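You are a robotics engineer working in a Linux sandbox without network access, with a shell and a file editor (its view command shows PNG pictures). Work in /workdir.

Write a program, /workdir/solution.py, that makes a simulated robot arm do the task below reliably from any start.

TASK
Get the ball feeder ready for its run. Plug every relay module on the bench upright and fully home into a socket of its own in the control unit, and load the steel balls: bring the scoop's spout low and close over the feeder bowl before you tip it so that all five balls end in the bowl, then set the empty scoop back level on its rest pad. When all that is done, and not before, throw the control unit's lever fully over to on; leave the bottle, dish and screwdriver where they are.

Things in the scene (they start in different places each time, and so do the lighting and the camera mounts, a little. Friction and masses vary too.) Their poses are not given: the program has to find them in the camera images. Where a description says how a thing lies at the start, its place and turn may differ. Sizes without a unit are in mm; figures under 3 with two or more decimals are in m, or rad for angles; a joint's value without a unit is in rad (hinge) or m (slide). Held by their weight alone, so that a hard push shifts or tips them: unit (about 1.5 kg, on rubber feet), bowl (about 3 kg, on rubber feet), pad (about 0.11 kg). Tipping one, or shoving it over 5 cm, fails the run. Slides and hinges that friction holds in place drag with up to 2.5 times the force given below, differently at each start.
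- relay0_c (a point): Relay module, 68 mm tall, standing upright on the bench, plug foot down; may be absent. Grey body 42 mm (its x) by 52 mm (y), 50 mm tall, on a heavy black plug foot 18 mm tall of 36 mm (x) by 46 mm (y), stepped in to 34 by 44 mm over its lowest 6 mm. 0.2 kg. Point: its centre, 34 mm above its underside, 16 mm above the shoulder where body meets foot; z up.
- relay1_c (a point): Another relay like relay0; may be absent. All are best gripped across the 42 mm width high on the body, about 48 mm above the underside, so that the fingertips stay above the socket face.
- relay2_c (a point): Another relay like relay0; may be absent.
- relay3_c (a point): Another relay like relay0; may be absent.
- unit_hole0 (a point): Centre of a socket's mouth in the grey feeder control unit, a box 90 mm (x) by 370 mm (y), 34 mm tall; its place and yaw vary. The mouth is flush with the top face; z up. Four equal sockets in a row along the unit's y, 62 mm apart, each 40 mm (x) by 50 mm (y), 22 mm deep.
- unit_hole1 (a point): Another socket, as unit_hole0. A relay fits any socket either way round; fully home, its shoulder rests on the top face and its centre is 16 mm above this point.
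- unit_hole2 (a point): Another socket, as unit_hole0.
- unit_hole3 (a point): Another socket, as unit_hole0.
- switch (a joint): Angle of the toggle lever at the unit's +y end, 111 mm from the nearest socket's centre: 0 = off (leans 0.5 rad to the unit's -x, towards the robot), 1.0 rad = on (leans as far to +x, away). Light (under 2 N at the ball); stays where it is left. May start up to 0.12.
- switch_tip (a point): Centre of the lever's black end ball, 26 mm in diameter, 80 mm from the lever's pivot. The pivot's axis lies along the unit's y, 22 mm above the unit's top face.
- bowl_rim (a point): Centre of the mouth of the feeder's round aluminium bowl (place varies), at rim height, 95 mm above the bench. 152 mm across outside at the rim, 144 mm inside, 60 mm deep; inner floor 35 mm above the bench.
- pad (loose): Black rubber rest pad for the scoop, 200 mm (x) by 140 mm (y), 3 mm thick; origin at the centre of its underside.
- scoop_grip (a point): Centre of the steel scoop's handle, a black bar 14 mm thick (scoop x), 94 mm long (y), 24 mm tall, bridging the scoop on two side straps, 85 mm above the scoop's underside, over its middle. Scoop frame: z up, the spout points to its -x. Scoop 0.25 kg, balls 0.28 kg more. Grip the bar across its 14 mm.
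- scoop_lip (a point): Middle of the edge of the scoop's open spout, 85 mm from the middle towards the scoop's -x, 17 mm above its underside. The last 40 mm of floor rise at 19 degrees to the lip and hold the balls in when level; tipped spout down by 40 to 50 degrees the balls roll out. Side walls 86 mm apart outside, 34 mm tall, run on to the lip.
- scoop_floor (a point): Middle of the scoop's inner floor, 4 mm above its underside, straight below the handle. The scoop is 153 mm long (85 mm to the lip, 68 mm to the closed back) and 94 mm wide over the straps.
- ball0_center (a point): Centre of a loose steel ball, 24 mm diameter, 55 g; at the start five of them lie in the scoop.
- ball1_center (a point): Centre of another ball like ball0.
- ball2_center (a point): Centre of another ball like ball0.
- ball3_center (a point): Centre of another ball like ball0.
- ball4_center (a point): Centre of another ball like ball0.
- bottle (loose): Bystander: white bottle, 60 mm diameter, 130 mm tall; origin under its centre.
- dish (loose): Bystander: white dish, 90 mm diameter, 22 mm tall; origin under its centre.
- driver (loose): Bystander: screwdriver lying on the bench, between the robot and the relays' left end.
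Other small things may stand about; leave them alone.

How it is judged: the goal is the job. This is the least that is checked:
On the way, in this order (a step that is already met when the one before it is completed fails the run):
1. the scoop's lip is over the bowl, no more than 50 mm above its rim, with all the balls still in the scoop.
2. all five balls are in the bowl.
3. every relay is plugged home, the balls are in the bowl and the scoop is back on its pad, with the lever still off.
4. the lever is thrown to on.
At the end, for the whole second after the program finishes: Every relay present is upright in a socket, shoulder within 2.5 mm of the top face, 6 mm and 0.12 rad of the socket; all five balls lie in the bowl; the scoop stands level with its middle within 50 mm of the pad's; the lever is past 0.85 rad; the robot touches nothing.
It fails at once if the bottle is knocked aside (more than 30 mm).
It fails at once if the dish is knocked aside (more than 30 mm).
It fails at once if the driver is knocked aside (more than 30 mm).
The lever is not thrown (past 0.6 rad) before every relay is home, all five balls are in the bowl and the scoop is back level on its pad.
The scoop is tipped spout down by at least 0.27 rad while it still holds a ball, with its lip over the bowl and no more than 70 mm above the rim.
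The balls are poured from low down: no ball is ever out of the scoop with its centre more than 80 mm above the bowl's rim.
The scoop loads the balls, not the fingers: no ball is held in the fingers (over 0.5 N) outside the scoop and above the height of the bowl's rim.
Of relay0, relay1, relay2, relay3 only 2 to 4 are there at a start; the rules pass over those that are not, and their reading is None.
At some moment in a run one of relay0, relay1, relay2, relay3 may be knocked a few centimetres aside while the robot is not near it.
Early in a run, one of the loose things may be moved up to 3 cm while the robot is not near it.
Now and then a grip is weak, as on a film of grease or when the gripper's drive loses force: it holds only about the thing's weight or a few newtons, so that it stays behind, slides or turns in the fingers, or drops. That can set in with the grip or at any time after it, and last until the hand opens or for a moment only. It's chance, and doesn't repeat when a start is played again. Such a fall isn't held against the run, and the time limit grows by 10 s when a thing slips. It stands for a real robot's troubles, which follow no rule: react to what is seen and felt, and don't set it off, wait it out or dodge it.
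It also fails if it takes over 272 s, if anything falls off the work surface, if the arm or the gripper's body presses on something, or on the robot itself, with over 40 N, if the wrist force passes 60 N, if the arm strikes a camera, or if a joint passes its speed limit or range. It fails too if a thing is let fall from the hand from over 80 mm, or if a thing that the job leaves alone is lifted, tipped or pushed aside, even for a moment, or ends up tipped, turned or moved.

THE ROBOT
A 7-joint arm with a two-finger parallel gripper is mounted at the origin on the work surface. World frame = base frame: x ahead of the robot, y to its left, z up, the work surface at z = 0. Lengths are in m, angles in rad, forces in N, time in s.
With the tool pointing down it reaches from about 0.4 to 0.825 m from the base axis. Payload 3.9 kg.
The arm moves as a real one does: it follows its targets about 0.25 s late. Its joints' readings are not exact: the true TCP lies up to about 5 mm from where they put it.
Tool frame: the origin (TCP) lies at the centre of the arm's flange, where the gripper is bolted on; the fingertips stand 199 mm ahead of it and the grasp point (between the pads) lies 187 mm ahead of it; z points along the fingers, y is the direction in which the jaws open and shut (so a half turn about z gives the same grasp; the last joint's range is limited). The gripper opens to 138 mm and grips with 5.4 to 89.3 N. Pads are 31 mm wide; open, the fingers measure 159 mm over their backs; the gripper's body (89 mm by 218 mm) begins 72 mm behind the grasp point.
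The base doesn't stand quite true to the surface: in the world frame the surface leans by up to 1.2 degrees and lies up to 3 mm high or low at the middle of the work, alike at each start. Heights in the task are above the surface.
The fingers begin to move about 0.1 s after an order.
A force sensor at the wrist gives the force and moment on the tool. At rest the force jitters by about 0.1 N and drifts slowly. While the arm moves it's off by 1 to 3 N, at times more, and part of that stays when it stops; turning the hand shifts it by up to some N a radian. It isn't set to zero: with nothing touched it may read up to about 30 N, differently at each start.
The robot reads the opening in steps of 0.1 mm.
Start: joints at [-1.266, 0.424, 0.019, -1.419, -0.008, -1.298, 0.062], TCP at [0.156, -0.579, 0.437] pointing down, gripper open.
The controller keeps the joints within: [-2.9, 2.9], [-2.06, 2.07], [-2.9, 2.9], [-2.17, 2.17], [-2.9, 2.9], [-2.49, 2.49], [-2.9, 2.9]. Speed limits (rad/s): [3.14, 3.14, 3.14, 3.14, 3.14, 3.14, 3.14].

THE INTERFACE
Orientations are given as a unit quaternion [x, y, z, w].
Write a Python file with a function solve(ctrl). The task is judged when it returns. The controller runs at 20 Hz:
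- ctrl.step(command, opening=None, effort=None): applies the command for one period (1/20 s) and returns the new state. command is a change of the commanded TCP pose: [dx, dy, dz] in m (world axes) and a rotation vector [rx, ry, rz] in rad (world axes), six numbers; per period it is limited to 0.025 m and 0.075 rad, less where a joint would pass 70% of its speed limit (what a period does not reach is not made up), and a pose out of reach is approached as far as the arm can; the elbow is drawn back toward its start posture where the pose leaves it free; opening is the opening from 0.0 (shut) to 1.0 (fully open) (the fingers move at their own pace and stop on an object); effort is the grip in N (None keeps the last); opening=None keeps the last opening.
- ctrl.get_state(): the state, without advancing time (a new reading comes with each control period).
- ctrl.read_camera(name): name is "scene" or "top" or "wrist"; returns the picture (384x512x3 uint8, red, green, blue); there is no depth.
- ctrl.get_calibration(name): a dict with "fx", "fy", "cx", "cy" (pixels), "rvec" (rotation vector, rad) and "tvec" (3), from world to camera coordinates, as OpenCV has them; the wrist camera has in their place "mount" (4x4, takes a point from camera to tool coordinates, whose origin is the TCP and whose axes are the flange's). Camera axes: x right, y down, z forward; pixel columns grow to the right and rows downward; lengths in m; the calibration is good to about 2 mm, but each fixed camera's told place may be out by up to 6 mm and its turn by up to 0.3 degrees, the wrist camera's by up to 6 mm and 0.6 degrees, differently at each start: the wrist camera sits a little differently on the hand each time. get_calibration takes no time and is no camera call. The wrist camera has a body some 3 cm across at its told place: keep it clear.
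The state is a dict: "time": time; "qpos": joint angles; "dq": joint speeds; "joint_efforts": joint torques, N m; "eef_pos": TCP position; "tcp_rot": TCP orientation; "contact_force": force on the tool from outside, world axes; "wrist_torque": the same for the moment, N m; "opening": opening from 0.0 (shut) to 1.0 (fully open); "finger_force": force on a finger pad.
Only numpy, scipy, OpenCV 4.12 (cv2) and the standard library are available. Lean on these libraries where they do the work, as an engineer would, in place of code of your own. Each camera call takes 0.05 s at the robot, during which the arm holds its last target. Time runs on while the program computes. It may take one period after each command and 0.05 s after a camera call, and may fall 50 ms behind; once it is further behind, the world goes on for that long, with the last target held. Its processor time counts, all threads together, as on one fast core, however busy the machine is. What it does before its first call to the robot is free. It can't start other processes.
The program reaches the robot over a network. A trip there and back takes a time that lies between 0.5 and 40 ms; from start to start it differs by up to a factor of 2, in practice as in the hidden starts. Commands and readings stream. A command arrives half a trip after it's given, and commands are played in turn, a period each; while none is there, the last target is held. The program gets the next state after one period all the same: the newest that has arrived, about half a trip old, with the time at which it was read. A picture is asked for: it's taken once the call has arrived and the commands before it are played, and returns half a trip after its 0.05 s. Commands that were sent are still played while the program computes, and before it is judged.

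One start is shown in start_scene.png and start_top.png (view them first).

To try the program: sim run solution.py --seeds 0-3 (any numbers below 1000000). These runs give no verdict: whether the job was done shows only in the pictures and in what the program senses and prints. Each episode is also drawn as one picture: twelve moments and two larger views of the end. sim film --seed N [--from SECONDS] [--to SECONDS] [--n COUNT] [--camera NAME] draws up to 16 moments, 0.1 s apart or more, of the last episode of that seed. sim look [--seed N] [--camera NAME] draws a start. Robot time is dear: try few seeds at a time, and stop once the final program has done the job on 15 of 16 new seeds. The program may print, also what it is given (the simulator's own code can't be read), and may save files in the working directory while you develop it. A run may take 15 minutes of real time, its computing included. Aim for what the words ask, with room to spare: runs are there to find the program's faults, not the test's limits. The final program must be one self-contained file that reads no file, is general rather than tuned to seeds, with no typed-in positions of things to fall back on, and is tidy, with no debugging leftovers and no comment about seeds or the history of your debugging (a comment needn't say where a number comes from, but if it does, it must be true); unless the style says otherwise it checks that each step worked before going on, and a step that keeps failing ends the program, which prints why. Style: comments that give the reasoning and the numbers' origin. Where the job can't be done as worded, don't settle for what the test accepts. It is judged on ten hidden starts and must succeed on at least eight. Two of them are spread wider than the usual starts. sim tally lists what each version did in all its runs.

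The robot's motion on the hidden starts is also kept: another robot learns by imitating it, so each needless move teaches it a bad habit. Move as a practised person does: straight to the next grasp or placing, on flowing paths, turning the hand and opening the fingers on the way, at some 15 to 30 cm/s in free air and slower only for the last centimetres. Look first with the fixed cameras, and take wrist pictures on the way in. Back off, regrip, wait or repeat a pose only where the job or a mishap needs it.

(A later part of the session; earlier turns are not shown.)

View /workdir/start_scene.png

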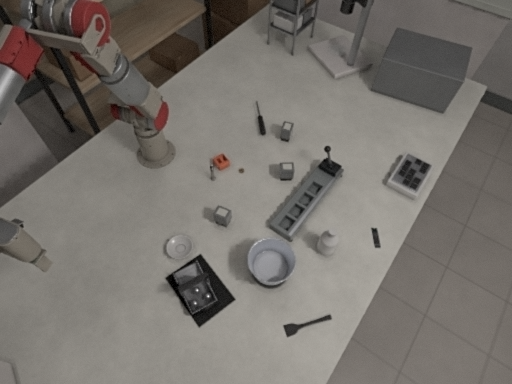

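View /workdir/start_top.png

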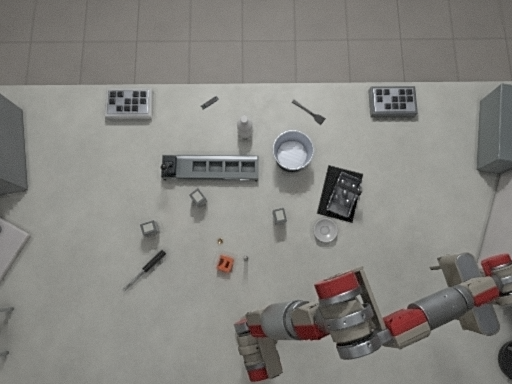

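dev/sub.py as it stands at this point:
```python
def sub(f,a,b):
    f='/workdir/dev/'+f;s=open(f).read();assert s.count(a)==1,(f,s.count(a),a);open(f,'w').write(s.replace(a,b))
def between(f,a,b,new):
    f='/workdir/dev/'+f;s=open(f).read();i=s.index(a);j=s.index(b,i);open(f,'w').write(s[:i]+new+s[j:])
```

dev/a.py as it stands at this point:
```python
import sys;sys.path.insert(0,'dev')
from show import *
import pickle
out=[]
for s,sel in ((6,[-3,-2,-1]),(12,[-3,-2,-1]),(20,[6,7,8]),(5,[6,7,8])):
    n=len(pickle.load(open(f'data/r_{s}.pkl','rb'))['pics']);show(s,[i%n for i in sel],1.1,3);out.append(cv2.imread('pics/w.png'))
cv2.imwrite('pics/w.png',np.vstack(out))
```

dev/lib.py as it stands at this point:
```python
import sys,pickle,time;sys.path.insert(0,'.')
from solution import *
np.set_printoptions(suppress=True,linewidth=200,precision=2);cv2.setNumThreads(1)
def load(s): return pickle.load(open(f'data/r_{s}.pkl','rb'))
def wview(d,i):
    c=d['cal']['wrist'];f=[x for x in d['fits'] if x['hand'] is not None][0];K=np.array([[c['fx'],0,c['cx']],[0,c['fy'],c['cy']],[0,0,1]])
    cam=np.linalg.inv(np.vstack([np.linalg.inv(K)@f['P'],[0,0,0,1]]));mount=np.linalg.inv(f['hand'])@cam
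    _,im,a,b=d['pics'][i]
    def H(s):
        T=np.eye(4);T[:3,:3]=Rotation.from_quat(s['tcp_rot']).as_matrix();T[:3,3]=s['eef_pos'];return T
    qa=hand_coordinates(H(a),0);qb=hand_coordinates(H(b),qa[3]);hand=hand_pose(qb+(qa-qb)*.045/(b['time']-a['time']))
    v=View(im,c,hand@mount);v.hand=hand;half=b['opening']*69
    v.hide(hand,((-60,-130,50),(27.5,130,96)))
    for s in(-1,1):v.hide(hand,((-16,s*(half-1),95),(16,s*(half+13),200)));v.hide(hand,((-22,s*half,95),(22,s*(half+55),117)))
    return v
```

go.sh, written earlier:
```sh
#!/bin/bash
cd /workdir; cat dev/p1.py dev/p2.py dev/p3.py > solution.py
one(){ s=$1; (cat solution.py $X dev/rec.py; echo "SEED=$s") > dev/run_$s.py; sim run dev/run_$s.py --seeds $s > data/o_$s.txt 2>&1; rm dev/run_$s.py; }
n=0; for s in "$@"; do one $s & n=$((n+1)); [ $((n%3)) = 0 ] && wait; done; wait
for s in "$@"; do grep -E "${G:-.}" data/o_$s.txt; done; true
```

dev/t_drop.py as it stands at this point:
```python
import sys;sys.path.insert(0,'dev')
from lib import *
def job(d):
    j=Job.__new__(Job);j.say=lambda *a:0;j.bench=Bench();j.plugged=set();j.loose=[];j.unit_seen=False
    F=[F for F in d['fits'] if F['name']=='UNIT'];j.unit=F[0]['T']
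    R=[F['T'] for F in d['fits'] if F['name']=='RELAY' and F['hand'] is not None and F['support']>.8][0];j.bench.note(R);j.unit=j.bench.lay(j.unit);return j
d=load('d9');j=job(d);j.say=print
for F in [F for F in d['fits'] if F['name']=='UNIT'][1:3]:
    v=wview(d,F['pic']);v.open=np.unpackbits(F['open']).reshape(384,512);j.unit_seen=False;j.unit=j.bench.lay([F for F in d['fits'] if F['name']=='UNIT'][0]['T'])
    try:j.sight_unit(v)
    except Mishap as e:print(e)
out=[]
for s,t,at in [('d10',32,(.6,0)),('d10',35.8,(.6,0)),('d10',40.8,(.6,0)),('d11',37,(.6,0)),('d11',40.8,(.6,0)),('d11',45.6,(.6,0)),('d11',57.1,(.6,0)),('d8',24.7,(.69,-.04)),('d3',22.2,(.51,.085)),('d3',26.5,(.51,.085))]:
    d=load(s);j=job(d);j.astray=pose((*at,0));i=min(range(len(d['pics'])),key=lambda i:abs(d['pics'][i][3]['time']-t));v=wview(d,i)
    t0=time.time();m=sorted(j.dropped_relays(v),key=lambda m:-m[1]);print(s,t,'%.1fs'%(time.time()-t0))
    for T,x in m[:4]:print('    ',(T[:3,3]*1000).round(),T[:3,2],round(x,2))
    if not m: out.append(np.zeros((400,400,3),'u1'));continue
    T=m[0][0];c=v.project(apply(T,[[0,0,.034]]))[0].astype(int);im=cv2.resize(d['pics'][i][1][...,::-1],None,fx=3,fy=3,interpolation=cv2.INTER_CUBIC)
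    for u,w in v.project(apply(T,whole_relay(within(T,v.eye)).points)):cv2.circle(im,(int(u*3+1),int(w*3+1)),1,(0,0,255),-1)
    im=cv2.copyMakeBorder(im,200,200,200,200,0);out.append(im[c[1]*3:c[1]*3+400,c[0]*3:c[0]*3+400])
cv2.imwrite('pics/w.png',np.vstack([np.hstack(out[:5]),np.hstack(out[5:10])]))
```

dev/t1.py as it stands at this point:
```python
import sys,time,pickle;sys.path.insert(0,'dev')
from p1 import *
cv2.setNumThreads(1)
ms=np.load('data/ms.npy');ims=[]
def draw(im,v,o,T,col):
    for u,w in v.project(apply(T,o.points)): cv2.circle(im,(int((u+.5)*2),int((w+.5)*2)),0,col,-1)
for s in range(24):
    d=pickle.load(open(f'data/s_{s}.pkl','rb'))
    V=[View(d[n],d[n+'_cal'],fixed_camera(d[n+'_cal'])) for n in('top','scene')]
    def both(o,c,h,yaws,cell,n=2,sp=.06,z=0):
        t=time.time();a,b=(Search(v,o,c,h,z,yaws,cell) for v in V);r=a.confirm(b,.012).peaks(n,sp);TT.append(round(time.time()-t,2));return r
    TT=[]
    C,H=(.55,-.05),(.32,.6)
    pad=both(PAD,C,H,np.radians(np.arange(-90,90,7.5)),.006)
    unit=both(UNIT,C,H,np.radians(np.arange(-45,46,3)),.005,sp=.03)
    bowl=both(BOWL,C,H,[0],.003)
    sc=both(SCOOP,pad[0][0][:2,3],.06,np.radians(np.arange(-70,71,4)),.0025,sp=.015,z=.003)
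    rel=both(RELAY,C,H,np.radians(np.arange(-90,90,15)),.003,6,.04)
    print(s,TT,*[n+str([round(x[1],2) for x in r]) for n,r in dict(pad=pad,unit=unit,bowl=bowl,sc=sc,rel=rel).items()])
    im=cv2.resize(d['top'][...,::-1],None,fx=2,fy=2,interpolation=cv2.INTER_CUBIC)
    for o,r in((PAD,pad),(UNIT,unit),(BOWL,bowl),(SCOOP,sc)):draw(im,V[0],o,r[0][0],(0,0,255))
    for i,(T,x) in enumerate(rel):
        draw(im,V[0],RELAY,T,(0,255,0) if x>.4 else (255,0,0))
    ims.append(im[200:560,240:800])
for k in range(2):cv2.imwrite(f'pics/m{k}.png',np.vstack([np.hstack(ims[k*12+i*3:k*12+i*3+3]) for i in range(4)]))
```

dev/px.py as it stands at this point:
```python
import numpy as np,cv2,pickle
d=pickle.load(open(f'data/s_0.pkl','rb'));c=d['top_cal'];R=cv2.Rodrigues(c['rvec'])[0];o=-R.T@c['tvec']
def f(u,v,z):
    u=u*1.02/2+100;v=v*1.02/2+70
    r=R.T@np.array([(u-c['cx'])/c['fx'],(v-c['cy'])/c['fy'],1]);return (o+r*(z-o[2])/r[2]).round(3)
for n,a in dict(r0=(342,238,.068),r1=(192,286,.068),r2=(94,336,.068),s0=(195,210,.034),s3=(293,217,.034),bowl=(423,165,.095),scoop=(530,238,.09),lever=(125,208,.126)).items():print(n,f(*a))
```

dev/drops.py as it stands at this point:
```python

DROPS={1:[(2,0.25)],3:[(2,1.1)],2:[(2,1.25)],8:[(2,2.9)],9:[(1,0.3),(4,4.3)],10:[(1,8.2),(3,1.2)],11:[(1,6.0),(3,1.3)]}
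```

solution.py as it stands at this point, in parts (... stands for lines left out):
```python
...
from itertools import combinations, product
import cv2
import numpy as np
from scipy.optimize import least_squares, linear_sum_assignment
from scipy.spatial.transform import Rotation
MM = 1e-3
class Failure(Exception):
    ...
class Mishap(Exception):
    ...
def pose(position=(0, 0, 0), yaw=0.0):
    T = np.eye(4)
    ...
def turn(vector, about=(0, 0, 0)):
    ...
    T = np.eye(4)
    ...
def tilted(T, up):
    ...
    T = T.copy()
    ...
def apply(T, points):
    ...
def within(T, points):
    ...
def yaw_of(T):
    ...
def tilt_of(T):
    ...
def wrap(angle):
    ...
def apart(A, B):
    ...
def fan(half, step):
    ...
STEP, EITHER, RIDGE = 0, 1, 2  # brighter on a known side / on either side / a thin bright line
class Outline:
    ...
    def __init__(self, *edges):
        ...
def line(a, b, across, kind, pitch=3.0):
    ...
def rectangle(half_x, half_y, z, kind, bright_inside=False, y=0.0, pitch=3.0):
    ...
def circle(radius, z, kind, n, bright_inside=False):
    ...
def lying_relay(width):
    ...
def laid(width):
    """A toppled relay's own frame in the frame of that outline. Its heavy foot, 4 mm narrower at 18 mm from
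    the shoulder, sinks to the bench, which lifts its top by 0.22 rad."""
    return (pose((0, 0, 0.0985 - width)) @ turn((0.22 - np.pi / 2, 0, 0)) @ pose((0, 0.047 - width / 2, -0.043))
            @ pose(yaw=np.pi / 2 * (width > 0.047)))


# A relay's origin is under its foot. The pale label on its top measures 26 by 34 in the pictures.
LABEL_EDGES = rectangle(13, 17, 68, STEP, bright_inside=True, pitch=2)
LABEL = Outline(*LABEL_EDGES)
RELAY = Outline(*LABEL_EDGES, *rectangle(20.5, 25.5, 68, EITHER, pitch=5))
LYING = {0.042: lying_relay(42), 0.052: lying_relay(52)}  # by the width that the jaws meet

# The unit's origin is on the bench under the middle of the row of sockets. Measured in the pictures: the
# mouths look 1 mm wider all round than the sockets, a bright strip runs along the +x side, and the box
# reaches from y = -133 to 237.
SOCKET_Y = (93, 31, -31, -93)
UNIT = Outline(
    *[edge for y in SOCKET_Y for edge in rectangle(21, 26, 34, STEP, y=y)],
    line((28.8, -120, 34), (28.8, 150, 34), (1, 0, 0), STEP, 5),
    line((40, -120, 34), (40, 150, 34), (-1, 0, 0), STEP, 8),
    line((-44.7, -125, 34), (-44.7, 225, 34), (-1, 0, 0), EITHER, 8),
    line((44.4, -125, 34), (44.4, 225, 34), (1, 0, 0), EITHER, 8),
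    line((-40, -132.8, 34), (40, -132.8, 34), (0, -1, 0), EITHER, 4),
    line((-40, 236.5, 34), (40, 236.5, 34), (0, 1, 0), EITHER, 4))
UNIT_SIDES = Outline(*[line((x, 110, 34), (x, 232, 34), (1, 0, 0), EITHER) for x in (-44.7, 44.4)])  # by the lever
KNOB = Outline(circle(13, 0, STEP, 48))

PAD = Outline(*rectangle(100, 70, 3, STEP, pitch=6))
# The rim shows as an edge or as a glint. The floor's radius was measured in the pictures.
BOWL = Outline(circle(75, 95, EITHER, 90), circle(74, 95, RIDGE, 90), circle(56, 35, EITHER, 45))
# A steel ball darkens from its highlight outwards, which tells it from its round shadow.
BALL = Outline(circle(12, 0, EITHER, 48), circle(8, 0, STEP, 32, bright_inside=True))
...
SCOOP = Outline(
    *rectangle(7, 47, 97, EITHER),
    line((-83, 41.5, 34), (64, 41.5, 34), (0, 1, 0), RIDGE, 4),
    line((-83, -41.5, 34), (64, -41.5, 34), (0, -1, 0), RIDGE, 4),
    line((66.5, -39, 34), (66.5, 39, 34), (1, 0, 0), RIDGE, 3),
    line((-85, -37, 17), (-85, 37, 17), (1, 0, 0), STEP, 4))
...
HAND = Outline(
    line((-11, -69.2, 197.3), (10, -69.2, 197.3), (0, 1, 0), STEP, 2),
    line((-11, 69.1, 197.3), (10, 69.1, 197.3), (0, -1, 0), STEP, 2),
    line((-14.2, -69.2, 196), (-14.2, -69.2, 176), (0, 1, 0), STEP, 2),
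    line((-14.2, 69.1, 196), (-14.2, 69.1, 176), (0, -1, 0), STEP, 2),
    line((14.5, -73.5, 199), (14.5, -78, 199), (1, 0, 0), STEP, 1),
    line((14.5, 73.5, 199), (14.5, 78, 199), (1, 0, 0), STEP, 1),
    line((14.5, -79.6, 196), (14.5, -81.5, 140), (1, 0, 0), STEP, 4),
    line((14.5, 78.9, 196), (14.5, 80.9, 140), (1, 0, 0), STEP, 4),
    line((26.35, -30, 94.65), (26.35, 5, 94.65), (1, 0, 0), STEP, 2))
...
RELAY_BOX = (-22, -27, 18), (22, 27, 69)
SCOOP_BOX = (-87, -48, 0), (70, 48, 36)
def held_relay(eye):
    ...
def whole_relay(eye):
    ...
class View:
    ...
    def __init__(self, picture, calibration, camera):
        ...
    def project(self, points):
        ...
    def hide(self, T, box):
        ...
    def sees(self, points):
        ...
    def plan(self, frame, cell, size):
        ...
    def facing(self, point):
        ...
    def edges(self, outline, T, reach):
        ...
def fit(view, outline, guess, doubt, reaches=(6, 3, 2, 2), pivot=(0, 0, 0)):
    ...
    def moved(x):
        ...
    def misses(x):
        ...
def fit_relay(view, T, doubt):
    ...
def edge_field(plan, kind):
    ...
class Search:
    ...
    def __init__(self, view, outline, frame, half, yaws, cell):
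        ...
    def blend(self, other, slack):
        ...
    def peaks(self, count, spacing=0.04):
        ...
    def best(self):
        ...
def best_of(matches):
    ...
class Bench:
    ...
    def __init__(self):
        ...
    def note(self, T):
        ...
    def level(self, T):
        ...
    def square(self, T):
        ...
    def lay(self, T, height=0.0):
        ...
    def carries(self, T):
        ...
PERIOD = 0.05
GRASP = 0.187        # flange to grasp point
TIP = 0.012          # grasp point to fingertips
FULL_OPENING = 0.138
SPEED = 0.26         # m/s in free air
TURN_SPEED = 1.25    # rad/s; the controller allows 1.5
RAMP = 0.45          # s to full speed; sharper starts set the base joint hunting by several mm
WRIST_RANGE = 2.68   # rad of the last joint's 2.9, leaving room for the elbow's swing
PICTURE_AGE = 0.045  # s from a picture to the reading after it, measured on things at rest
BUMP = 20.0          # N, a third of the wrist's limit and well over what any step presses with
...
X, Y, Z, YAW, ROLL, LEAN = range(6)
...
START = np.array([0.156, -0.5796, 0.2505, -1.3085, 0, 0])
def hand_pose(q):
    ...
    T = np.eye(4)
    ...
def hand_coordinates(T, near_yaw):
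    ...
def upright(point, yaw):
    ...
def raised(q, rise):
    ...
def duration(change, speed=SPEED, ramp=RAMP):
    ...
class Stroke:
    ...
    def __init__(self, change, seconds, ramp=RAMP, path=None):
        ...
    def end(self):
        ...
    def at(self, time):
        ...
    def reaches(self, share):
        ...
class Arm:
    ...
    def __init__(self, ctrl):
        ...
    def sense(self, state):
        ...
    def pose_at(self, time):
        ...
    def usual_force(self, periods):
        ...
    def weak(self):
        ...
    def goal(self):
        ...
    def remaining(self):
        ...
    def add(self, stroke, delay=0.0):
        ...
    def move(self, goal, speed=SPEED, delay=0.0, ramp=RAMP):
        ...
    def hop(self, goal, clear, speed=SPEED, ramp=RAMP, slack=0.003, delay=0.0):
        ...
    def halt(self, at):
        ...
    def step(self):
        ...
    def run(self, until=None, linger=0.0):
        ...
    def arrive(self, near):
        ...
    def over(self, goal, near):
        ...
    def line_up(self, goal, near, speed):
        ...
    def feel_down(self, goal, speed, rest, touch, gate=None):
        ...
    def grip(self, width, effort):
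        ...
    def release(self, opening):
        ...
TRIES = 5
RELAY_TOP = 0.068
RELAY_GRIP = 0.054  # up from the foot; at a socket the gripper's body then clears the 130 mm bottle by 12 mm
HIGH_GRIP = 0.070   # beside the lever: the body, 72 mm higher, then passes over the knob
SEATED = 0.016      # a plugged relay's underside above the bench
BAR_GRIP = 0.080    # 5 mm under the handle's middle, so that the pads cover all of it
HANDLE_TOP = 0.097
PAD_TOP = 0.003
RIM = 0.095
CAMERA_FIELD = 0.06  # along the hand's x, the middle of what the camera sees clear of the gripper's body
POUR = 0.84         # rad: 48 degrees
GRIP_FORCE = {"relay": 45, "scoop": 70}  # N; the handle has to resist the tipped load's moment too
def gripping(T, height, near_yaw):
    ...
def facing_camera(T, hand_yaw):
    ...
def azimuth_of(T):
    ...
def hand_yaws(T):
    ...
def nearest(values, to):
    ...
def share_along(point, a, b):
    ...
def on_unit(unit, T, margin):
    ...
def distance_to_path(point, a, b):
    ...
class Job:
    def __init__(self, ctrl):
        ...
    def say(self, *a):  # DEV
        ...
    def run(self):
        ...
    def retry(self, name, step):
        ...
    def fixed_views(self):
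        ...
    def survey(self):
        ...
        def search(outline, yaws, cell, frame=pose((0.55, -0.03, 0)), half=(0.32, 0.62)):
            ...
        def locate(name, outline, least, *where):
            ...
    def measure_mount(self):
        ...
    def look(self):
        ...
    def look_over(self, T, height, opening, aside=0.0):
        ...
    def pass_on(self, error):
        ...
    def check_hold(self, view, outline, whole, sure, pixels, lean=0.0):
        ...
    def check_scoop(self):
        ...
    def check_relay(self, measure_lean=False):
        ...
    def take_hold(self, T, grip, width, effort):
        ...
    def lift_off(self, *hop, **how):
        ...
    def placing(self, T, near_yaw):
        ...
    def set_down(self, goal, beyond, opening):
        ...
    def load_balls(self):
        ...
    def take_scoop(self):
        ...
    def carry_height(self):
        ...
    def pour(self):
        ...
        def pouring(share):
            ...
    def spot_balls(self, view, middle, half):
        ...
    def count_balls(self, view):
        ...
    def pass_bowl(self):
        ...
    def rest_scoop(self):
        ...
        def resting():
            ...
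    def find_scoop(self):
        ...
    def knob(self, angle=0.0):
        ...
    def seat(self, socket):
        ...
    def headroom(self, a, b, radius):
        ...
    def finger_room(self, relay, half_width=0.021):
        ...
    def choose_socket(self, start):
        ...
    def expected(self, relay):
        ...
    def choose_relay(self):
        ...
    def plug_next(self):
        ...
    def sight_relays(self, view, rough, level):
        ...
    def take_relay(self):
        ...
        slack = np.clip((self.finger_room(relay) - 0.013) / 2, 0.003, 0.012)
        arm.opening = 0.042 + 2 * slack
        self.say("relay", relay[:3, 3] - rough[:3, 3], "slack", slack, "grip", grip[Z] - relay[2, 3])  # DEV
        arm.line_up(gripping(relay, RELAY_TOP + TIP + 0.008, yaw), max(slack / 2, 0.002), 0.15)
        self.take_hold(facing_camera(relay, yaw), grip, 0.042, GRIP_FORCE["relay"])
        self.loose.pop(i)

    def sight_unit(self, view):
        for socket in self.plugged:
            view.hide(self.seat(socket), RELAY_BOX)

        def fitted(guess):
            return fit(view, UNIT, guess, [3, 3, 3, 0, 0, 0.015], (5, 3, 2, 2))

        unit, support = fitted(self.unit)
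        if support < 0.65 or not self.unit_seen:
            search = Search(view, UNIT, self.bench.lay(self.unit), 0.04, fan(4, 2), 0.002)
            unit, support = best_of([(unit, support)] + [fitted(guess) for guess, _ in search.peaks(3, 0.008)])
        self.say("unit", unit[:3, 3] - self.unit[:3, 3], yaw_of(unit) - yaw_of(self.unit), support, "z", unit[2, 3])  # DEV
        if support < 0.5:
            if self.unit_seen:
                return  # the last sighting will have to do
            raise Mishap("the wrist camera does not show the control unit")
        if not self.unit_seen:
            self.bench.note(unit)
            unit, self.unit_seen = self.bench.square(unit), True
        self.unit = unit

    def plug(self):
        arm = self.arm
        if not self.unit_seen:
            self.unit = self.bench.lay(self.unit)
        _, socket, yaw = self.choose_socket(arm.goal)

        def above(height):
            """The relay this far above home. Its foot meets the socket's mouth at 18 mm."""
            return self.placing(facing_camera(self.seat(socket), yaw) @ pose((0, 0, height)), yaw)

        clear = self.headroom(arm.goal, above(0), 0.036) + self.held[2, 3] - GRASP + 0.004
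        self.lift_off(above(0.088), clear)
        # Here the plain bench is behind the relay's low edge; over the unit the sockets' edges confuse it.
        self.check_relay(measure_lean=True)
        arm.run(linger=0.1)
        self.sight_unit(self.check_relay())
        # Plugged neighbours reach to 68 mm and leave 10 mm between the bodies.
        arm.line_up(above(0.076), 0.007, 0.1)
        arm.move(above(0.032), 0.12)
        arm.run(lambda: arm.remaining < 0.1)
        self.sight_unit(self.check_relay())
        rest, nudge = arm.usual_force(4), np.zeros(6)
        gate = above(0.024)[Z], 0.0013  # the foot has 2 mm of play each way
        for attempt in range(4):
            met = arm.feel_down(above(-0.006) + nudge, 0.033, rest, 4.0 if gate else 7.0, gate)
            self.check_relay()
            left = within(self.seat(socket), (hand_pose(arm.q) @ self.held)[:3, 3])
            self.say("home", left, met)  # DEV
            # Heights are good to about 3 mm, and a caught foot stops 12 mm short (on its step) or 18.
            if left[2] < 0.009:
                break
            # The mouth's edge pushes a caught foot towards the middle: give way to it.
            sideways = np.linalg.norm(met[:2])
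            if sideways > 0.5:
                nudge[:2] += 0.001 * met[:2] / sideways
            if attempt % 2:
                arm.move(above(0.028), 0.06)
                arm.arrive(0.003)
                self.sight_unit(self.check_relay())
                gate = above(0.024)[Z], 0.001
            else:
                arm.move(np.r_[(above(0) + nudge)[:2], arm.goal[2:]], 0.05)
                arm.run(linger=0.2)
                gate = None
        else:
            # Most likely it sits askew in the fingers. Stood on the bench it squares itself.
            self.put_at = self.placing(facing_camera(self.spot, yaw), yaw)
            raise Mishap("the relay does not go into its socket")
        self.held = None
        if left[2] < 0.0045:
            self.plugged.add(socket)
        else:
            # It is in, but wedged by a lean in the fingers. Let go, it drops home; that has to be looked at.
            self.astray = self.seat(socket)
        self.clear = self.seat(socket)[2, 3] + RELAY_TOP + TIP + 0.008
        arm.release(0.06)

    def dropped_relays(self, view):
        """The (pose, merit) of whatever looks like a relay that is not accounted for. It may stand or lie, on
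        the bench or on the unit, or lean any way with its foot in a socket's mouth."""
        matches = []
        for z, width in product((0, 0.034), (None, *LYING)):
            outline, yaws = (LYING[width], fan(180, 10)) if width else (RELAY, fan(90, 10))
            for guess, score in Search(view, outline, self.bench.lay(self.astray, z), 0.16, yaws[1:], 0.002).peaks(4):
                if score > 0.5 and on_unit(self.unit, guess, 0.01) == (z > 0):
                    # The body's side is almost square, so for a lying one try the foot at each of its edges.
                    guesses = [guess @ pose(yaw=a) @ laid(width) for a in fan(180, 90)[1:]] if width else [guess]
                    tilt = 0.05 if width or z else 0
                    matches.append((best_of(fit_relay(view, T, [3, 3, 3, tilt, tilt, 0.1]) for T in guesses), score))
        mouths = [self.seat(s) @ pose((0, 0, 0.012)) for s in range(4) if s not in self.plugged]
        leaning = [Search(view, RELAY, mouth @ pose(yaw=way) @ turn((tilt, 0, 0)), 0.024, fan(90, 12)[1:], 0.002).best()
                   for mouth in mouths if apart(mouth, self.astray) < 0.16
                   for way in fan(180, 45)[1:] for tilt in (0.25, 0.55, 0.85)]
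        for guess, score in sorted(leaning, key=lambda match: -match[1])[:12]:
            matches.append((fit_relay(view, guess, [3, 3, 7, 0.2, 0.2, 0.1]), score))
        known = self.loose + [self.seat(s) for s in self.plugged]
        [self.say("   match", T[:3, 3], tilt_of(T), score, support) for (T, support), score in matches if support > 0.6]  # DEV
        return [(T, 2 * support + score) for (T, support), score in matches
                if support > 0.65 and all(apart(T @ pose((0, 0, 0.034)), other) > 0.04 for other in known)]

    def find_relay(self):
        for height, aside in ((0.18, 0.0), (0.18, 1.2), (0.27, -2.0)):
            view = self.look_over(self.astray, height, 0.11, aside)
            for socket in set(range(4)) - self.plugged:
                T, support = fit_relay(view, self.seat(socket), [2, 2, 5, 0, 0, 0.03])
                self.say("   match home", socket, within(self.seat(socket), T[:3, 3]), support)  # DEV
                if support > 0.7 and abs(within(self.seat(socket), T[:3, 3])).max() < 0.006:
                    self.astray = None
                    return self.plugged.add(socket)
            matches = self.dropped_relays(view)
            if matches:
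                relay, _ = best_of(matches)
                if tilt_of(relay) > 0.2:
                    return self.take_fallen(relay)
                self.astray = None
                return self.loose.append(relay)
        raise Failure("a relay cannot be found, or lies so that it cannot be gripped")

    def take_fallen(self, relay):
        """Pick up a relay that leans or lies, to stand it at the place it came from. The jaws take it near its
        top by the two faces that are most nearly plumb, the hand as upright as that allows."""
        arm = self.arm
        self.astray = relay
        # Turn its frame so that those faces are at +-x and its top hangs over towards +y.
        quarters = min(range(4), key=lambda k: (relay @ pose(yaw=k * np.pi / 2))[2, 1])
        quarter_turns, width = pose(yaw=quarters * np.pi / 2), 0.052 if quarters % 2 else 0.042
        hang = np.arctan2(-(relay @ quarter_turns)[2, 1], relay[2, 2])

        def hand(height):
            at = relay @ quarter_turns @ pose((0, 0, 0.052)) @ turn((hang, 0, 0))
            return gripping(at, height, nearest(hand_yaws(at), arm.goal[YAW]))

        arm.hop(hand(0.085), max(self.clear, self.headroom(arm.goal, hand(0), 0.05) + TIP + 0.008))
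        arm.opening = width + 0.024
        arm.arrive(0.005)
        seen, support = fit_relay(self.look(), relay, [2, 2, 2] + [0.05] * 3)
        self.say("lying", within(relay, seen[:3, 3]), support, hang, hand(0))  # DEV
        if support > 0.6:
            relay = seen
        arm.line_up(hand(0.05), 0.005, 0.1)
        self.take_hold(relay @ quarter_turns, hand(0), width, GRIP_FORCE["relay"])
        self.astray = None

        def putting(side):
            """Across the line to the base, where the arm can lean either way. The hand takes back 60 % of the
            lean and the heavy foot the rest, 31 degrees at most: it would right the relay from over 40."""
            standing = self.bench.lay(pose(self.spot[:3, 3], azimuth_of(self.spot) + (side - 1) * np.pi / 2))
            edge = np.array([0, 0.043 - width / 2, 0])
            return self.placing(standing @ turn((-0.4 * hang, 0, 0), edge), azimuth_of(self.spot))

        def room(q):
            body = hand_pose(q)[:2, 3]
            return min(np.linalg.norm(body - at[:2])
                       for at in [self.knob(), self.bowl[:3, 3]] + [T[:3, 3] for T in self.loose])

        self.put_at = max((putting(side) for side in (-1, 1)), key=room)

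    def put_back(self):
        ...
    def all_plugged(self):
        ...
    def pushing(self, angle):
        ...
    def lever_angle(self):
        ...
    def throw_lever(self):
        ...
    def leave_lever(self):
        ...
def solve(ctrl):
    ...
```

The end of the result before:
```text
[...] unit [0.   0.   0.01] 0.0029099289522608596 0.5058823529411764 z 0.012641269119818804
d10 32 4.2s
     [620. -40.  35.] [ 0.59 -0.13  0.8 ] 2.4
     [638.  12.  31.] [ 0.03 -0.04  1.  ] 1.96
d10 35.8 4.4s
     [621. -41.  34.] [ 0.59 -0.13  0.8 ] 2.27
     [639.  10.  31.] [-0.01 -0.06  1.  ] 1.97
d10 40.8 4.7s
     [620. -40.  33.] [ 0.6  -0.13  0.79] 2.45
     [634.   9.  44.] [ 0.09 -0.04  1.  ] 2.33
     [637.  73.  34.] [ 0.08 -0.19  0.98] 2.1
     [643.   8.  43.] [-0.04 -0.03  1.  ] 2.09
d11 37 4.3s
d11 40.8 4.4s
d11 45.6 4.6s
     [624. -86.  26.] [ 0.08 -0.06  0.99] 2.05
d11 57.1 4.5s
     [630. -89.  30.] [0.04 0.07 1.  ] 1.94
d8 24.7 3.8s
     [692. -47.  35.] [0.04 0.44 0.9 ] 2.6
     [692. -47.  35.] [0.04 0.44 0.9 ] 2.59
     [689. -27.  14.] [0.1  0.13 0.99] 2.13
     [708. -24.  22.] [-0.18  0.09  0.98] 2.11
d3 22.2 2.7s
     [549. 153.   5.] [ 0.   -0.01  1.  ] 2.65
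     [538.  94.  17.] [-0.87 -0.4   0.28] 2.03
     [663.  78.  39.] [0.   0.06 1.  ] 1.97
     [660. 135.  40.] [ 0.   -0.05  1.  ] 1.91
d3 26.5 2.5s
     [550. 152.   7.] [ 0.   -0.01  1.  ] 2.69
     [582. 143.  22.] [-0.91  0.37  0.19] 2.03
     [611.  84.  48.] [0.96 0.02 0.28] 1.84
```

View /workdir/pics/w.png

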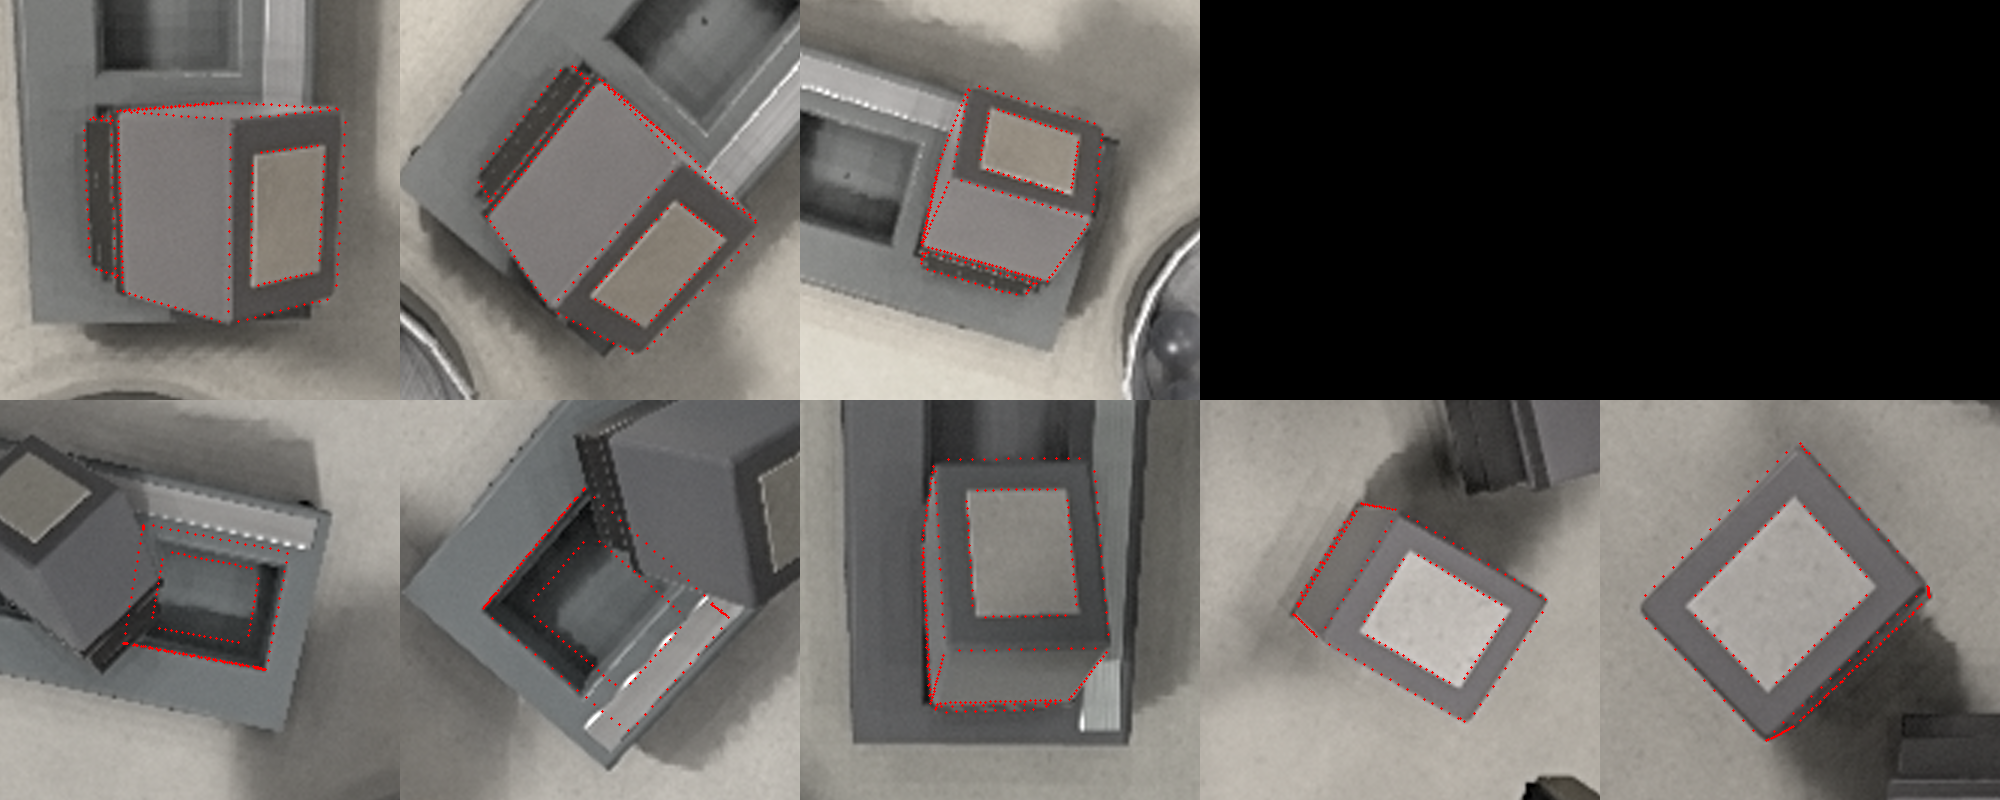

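```bash
cd /workdir/dev; python3 - <<'E'
from sub import *
sub('p1.py','UNIT_SIDES =','MOUTH = Outline(*rectangle(21, 26, 34 - 16, STEP))  # from a plugged relay\'s origin\nUNIT_SIDES =')
sub('p3.py','''    def dropped_relays(self, view):''','''    def covered_sockets(self, view):
        """The free sockets whose mouths do not show whole. The rest are masked out, for the floor of an
        empty socket can pass for a label."""
        unit, support = fit(view, UNIT, self.unit, [3, 3, 3, 0, 0, 0.015], (8, 4, 2, 2))
        self.unit = unit if support > 0.5 else self.unit
        covered = []
        for socket in set(range(4)) - self.plugged:
            support = fit(view, MOUTH, self.seat(socket), [1, 1, 0, 0, 0, 0], (2,))[1]
            self.say("   mouth", socket, support)  # DEV
            if support > 0.85:
                view.hide(self.seat(socket), ((-19, -24, 18), (19, 24, 18)))
            elif view.sees(apply(self.seat(socket), [[0, 0, 0.018]]))[0]:
                covered.append(socket)
        return covered

    def dropped_relays(self, view, sockets):''')
between('p3.py','        mouths = [self.seat(s)','            matches.append((fit_relay(view, guess, [3, 3, 7','''        leaning = [Search(view, RELAY, self.seat(socket) @ pose((0, 0, 0.015), way) @ turn((tilt, 0, 0)),
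                          0.034, fan(90, 12)[1:], 0.002).best()
                   for socket in sockets for way in fan(180, 30)[1:] for tilt in (0.25, 0.5, 0.75, 1.0)]
        for guess, score in sorted(leaning, key=lambda match: -match[1])[:20]:
''')
sub('p3.py','''            for socket in set(range(4)) - self.plugged:
                T, support = fit_relay''','''            covered = self.covered_sockets(view)
            for socket in covered:
                T, support = fit_relay''')
sub('p3.py','self.dropped_relays(view)','self.dropped_relays(view, covered)')
E
cd ..; cat dev/p1.py dev/p2.py dev/p3.py > solution.py
sed -i "s/m=sorted(j.dropped_relays(v),/j.say=lambda *a:print(*a) if 'mouth' in a[0] else 0;m=sorted(j.dropped_relays(v,j.covered_sockets(v)),/; s/j.astray=pose((\*at,0));/j.astray=pose((*at,0));j.loose=[pose((.55,.152,0))]*(s=='d3');/" dev/t_drop.py; python3 dev/t_drop.py
```

View /workdir/pics/w.png

```text
unit [-0.01  0.    0.01] 0.015026181943387382 0.8470588235294118 z 0.007664248992899451
unit [0.   0.   0.01] 0.0029099289522608596 0.5058823529411764 z 0.012641269119818804
   mouth 0 0.0
   mouth 1 0.0
   mouth 2 1.0
   mouth 3 0.22413793103448276
d10 32 3.9s
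     [620. -40.  35.] [ 0.59 -0.13  0.8 ] 2.36
     [615. -45.  44.] [ 0.65 -0.06  0.76] 2.2
   mouth 0 0.0
   mouth 1 1.0
   mouth 2 1.0
   mouth 3 0.1724137931034483
d10 35.8 3.9s
     [621. -41.  34.] [ 0.59 -0.13  0.8 ] 2.22
     [632. -19.  64.] [0.06 0.99 0.13] 2.2
     [683.   1.  64.] [-0.98  0.08  0.17] 1.89
   mouth 0 1.0
   mouth 1 1.0
   mouth 2 1.0
   mouth 3 0.5517241379310345
d10 40.8 4.1s
     [618. -40.  38.] [ 0.62 -0.12  0.77] 2.42
     [620. -40.  33.] [ 0.6  -0.13  0.79] 2.39
     [625. -30.  21.] [ 0.1  -0.08  0.99] 2.03
     [625. -30.  21.] [ 0.1  -0.08  0.99] 1.99
   mouth 0 0.0
   mouth 1 0.0
   mouth 2 0.1206896551724138
   mouth 3 0.05172413793103448
d11 37 4.8s
   mouth 0 0.0
   mouth 1 0.0
   mouth 2 0.13793103448275862
   mouth 3 0.06896551724137931
d11 40.8 4.9s
     [615. -46.  43.] [0.61 0.28 0.74] 2.39
   mouth 0 0.9655172413793104
   mouth 1 0.896551724137931
   mouth 2 0.22413793103448276
   mouth 3 0.8620689655172413
d11 45.6 3.8s
     [615. -46.  45.] [0.61 0.29 0.74] 2.41
     [615. -46.  44.] [0.61 0.28 0.74] 2.19
   mouth 0 0.0
   mouth 1 0.13793103448275862
   mouth 2 0.13793103448275862
   mouth 3 0.10344827586206896
d11 57.1 5.8s
     [615. -47.  42.] [0.61 0.28 0.74] 2.54
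     [615. -47.  42.] [0.61 0.28 0.74] 2.18
   mouth 0 0.0
   mouth 1 1.0
   mouth 2 0.6724137931034483
   mouth 3 0.2413793103448276
d8 24.7 4.2s
     [692. -47.  35.] [0.04 0.44 0.9 ] 2.56
     [692. -47.  35.] [0.04 0.44 0.9 ] 2.54
     [692. -47.  35.] [0.04 0.44 0.9 ] 2.46
   mouth 0 0.6896551724137931
   mouth 1 0.5
   mouth 2 0.0
   mouth 3 0.0
d3 22.2 4.3s
     [538.  94.  17.] [-0.87 -0.4   0.28] 2.03
     [663.  78.  39.] [0.   0.06 1.  ] 1.97
     [660. 140.  41.] [ 0.01 -0.14  0.99] 1.91
     [660. 135.  40.] [ 0.   -0.05  1.  ] 1.91
   mouth 0 0.0
   mouth 1 0.7727272727272727
   mouth 2 0.6071428571428571
   mouth 3 0.0
d3 26.5 3.2s
     [611.  84.  48.] [0.96 0.02 0.28] 1.84
```

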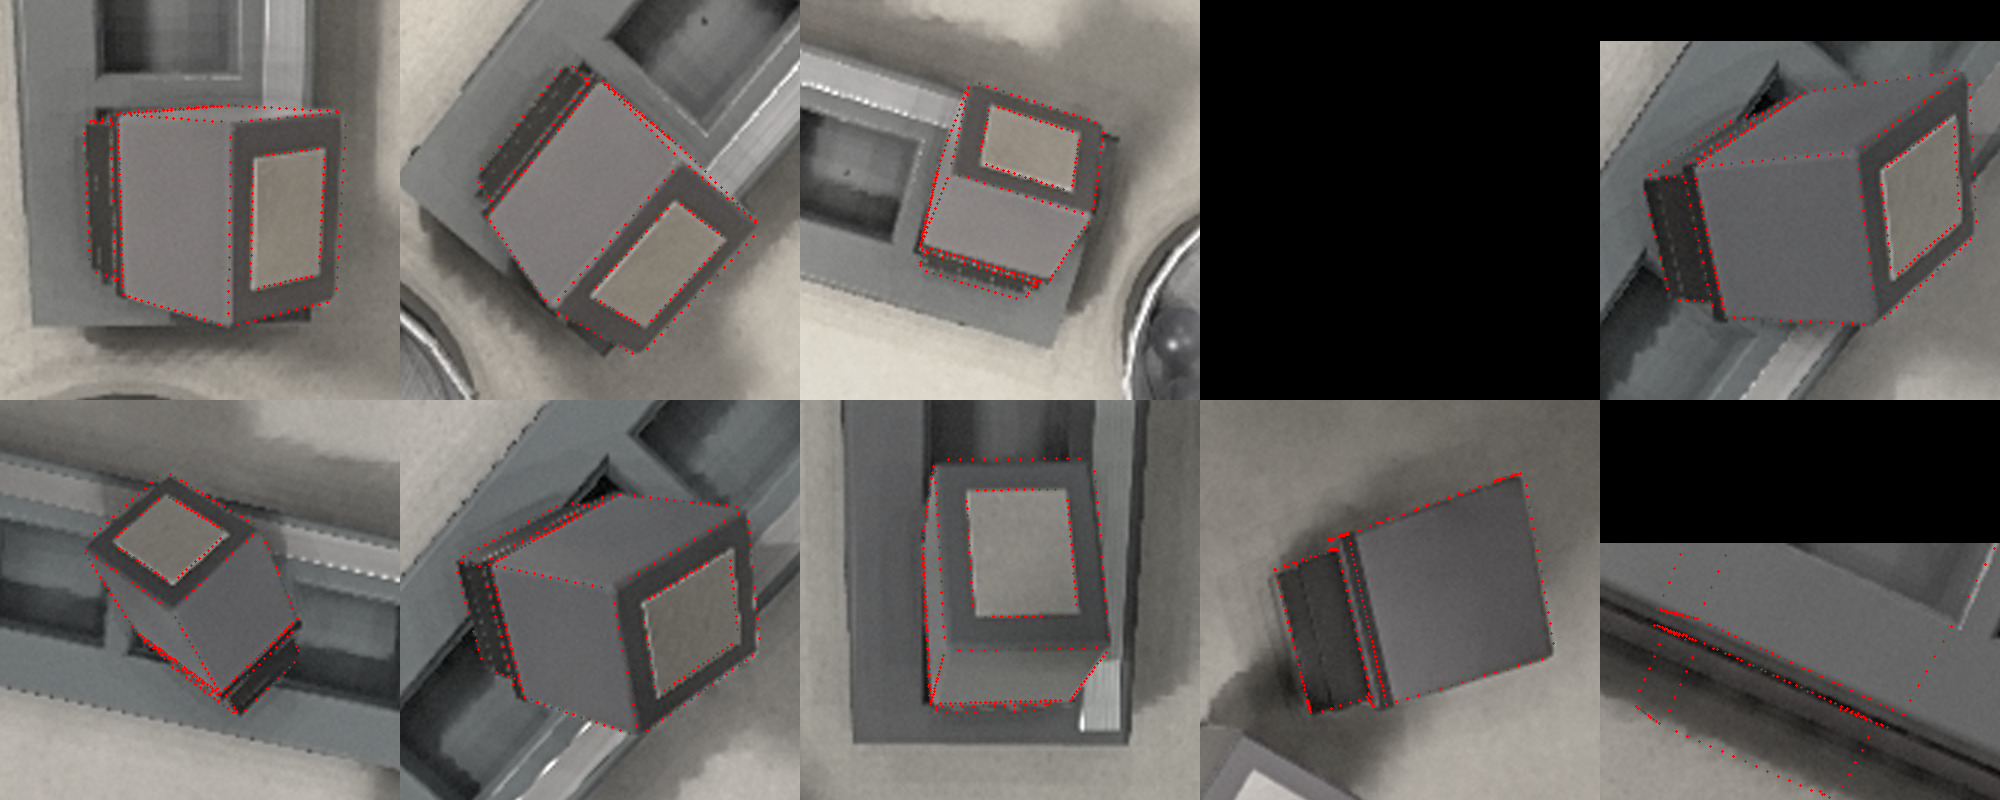

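```bash
cd /workdir/dev; python3 - <<'E'
from sub import *
between('p3.py','        unit, support = fit(view, UNIT, self.unit, [3, 3, 3, 0, 0, 0.015], (8','        covered = []','''        if on_unit(self.unit, self.astray, 0.06):
            self.sight_unit(view)
''')
sub('p3.py','''    def sight_unit(self, view):
''','''    def sight_unit(self, view):
        """Measure the unit afresh. If this view does not show it well, the last sighting stands."""
''')
sub('p3.py','''            if self.unit_seen:
                return  # the last sighting will have to do
            raise Mishap("the wrist camera does not show the control unit")
''','''            return
''')
sub('p3.py','''        self.sight_unit(self.check_relay())
        # Plugged neighbours''','''        self.sight_unit(self.check_relay())
        if not self.unit_seen:
            self.sight_unit(self.look_over(self.unit, 0.2, arm.opening, np.pi / 2))
            raise Mishap("the control unit did not show clearly from above the socket")
        # Plugged neighbours''')
between('p3.py','    def find_relay','    def take_fallen','''    def find_relay(self):
        """Look from up to three sides. True matches have a merit of 2.2 or more as a rule, false ones less."""
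        matches = [(None, 1.9)]
        for height, aside in ((0.18, 0.0), (0.18, 1.2), (0.27, -2.0)):
            view = self.look_over(self.astray, height, 0.11, aside)
            covered = self.covered_sockets(view)
            for socket in covered:
                T, support = fit_relay(view, self.seat(socket), [2, 2, 5, 0, 0, 0.03])
                self.say("   match home", socket, within(self.seat(socket), T[:3, 3]), support)  # DEV
                if support > 0.7 and abs(within(self.seat(socket), T[:3, 3])).max() < 0.006:
                    self.astray = None
                    return self.plugged.add(socket)
            matches += self.dropped_relays(view, covered)
            relay, merit = best_of(matches)
            self.say("found", merit, *([relay[:3, 3], relay[:3, 2]] if merit > 1.9 else []))  # DEV
            if merit > 2.25:
                break
        if relay is None:
            raise Failure("a relay cannot be found, or lies so that it cannot be gripped")
        if tilt_of(relay) > 0.2:
            return self.take_fallen(relay)
        self.astray = None
        self.loose.append(relay)

''')
E
cd ..; cat dev/p1.py dev/p2.py dev/p3.py > solution.py
cat > dev/t_survey.py <<'E'
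import sys;sys.path.insert(0,'dev')
from lib import *
for s in range(24):
    d=pickle.load(open(f'data/s_{s}.pkl','rb'))
    if s==0:print(type(d),d.keys() if hasattr(d,'keys') else len(d))
    break
E
python3 dev/t_survey.py; python3 -c "
import pickle;d=pickle.load(open('data/s_0.pkl','rb'));print({k:type(v) for k,v in d.items()});print({k:(list(v.keys()) if isinstance(v,dict) else [type(x) for x in v][:3]) for k,v in d.items()})"
```

```bash
cd /workdir; sed -i 's/9:\[(1,0.3),(4,4.3)\]/9:[(2,4.3)]/; s/10:\[(1,8.2),(3,1.2)\]/10:[(2,1.2)]/; s/11:\[(1,6.0),(3,1.3)\]/11:[(2,1.3),(5,1.05)]/' dev/drops.py;  X="dev/drops.py dev/drop.py" G="seed|peaks|INDUCED|found|lying|home|set |lever|Plug|Load|Throw|Stop|rror|slid|balls|weak|ready|line" dev/go.sh 9 10 11; sim tally | tail -4
```

```text
<class 'dict'> dict_keys(['state', 'scene', 'scene_cal', 'top', 'top_cal', 'wrist', 'wrist_cal', 'top2'])
{'state': <class 'dict'>, 'scene': <class 'numpy.ndarray'>, 'scene_cal': <class 'dict'>, 'top': <class 'numpy.ndarray'>, 'top_cal': <class 'dict'>, 'wrist': <class 'numpy.ndarray'>, 'wrist_cal': <class 'dict'>, 'top2': <class 'numpy.ndarray'>}
{'state': ['time', 'qpos', 'dq', 'joint_efforts', 'eef_pos', 'tcp_rot', 'contact_force', 'wrist_torque', 'finger_force', 'opening'], 'scene': [<class 'numpy.ndarray'>, <class 'numpy.ndarray'>, <class 'numpy.ndarray'>], 'scene_cal': ['fx', 'fy', 'cx', 'cy', 'rvec', 'tvec'], 'top': [<class 'numpy.ndarray'>, <class 'numpy.ndarray'>, <class 'numpy.ndarray'>], 'top_cal': ['fx', 'fy', 'cx', 'cy', 'rvec', 'tvec'], 'wrist': [<class 'numpy.ndarray'>, <class 'numpy.ndarray'>, <class 'numpy.ndarray'>], 'wrist_cal': ['fx', 'fy', 'cx', 'cy', 'mount'], 'top2': [<class 'numpy.ndarray'>, <class 'numpy.ndarray'>, <class 'numpy.ndarray'>]}
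```

```text
seed 9: ran (39.89 s, 1.38 s of it while the program computed)
  peaks (forces smoothed over 0.04 s; joint_speed as a share of its limit): {'wrist_N': 19.95, 'joint_speed': 0.5}
    15.45 set [-0.0007  0.0002  0.0004] [-1.557   0.8378  6.7143]
    17.27 balls 5.0
    INDUCED DROP at 23.88 [0.621 0.208 0.285]
    24.55 home [-0.0004  0.0008 -0.0039] [-0.5745  0.9726 10.5092]
    32.34 home [-0.      0.0002 -0.0001] [-1.2067  0.162   5.3725]
    34.10 lever 0.0423 0.9504
    38.52 lever 0.986 0.8502
    The feeder is ready.
seed 9 drawn, picture: /workdir/pics/film_65_9.png
seed 10: ran (65.13 s, 7.4 s of it while the program computed)
  peaks (forces smoothed over 0.04 s; joint_speed as a share of its limit): {'wrist_N': 13.56, 'joint_speed': 0.46}
    15.80 set [-0.0006  0.      0.0002] [-1.3375 -0.8311  6.1992]
    17.48 balls 5.0
    INDUCED DROP at 22.03 [ 0.566 -0.02   0.346]
    22.62 slid in hand [-0.0011 -0.0152 -0.0352] 0.3269 0.2712 -0.0015
    Plugging a relay: it slipped out of the fingers.
    23.62    match home 3.0 [0.0014 0.0002 0.0054] 0.3577
    27.41 found 2.437 [ 0.6265 -0.041   0.0321] [ 0.4252 -0.0827  0.9013]
    29.69 lying [ 0.0005  0.0009 -0.0004] 0.8936 0.4479 [ 0.6486 -0.0453  0.079  -0.1677  0.0117 -0.    ]
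    35.64 set [-0.0001 -0.0001 -0.0046] [-0.9185 -1.5316  6.4077]
    40.13 found 2.6619 [0.5152 0.0211 0.0054] [-0.0022 -0.018   0.9998]
    48.52 home [-0.0002  0.0003 -0.0031] [-1.2979  1.2428  4.923 ]
    57.10 home [-0.0001  0.0003 -0.0002] [-0.4984  0.2806  5.8026]
    59.12 lever 0.0683 0.5663
    63.75 lever 0.9988 0.9185
    The feeder is ready.
seed 10 drawn, picture: /workdir/pics/film_67_10.png
seed 11: ran (40.98 s, 11.04 s of it while the program computed)
  peaks (forces smoothed over 0.04 s; joint_speed as a share of its limit): {'wrist_N': 50.8, 'joint_speed': 0.45}
    14.87 set [-0.0004  0.0004  0.0005] [-1.3877  1.6124  3.8269]
    16.65 balls 5.0
    INDUCED DROP at 20.82 [ 0.554 -0.017  0.346]
    21.56 slid in hand [-0.001   0.0186 -0.0057] 0.3333 0.6471 -0.1688
    Plugging a relay: it slipped out of the fingers.
    24.99 found 2.3579 [ 0.5455 -0.0332  0.0201] [-0.751   0.6159  0.238 ]
    26.88 lying [ 0.0016 -0.0029  0.0026] 0.2207 1.3304 [ 5.0640e-01 -1.1000e-03  3.2500e-02  2.4617e+00  2.8600e-02 -0.0000e+00]
    Plugging a relay: the hand ran into something.
    32.38 found 1.9
    34.98 found 1.9
    39.61 found 1.9
    Stopped: a relay cannot be found, or lies so that it cannot be gripped.
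seed 11 drawn, picture: /workdir/pics/film_66_11.png
version 41, dev/run_9.py: 1 runs, on seeds 9; peak wrist force 20 N, highest fall 46 mm, largest shift of a thing to be left alone 0 mm
version 42, dev/run_11.py: 1 runs, on seeds 11; peak wrist force 51 N, highest fall 50 mm, largest shift of a thing to be left alone 0 mm
version 43, dev/run_10.py: 1 runs, on seeds 10; peak wrist force 14 N, highest fall 62 mm, largest shift of a thing to be left alone 0 mm
The program as it stands hasn't run.
```

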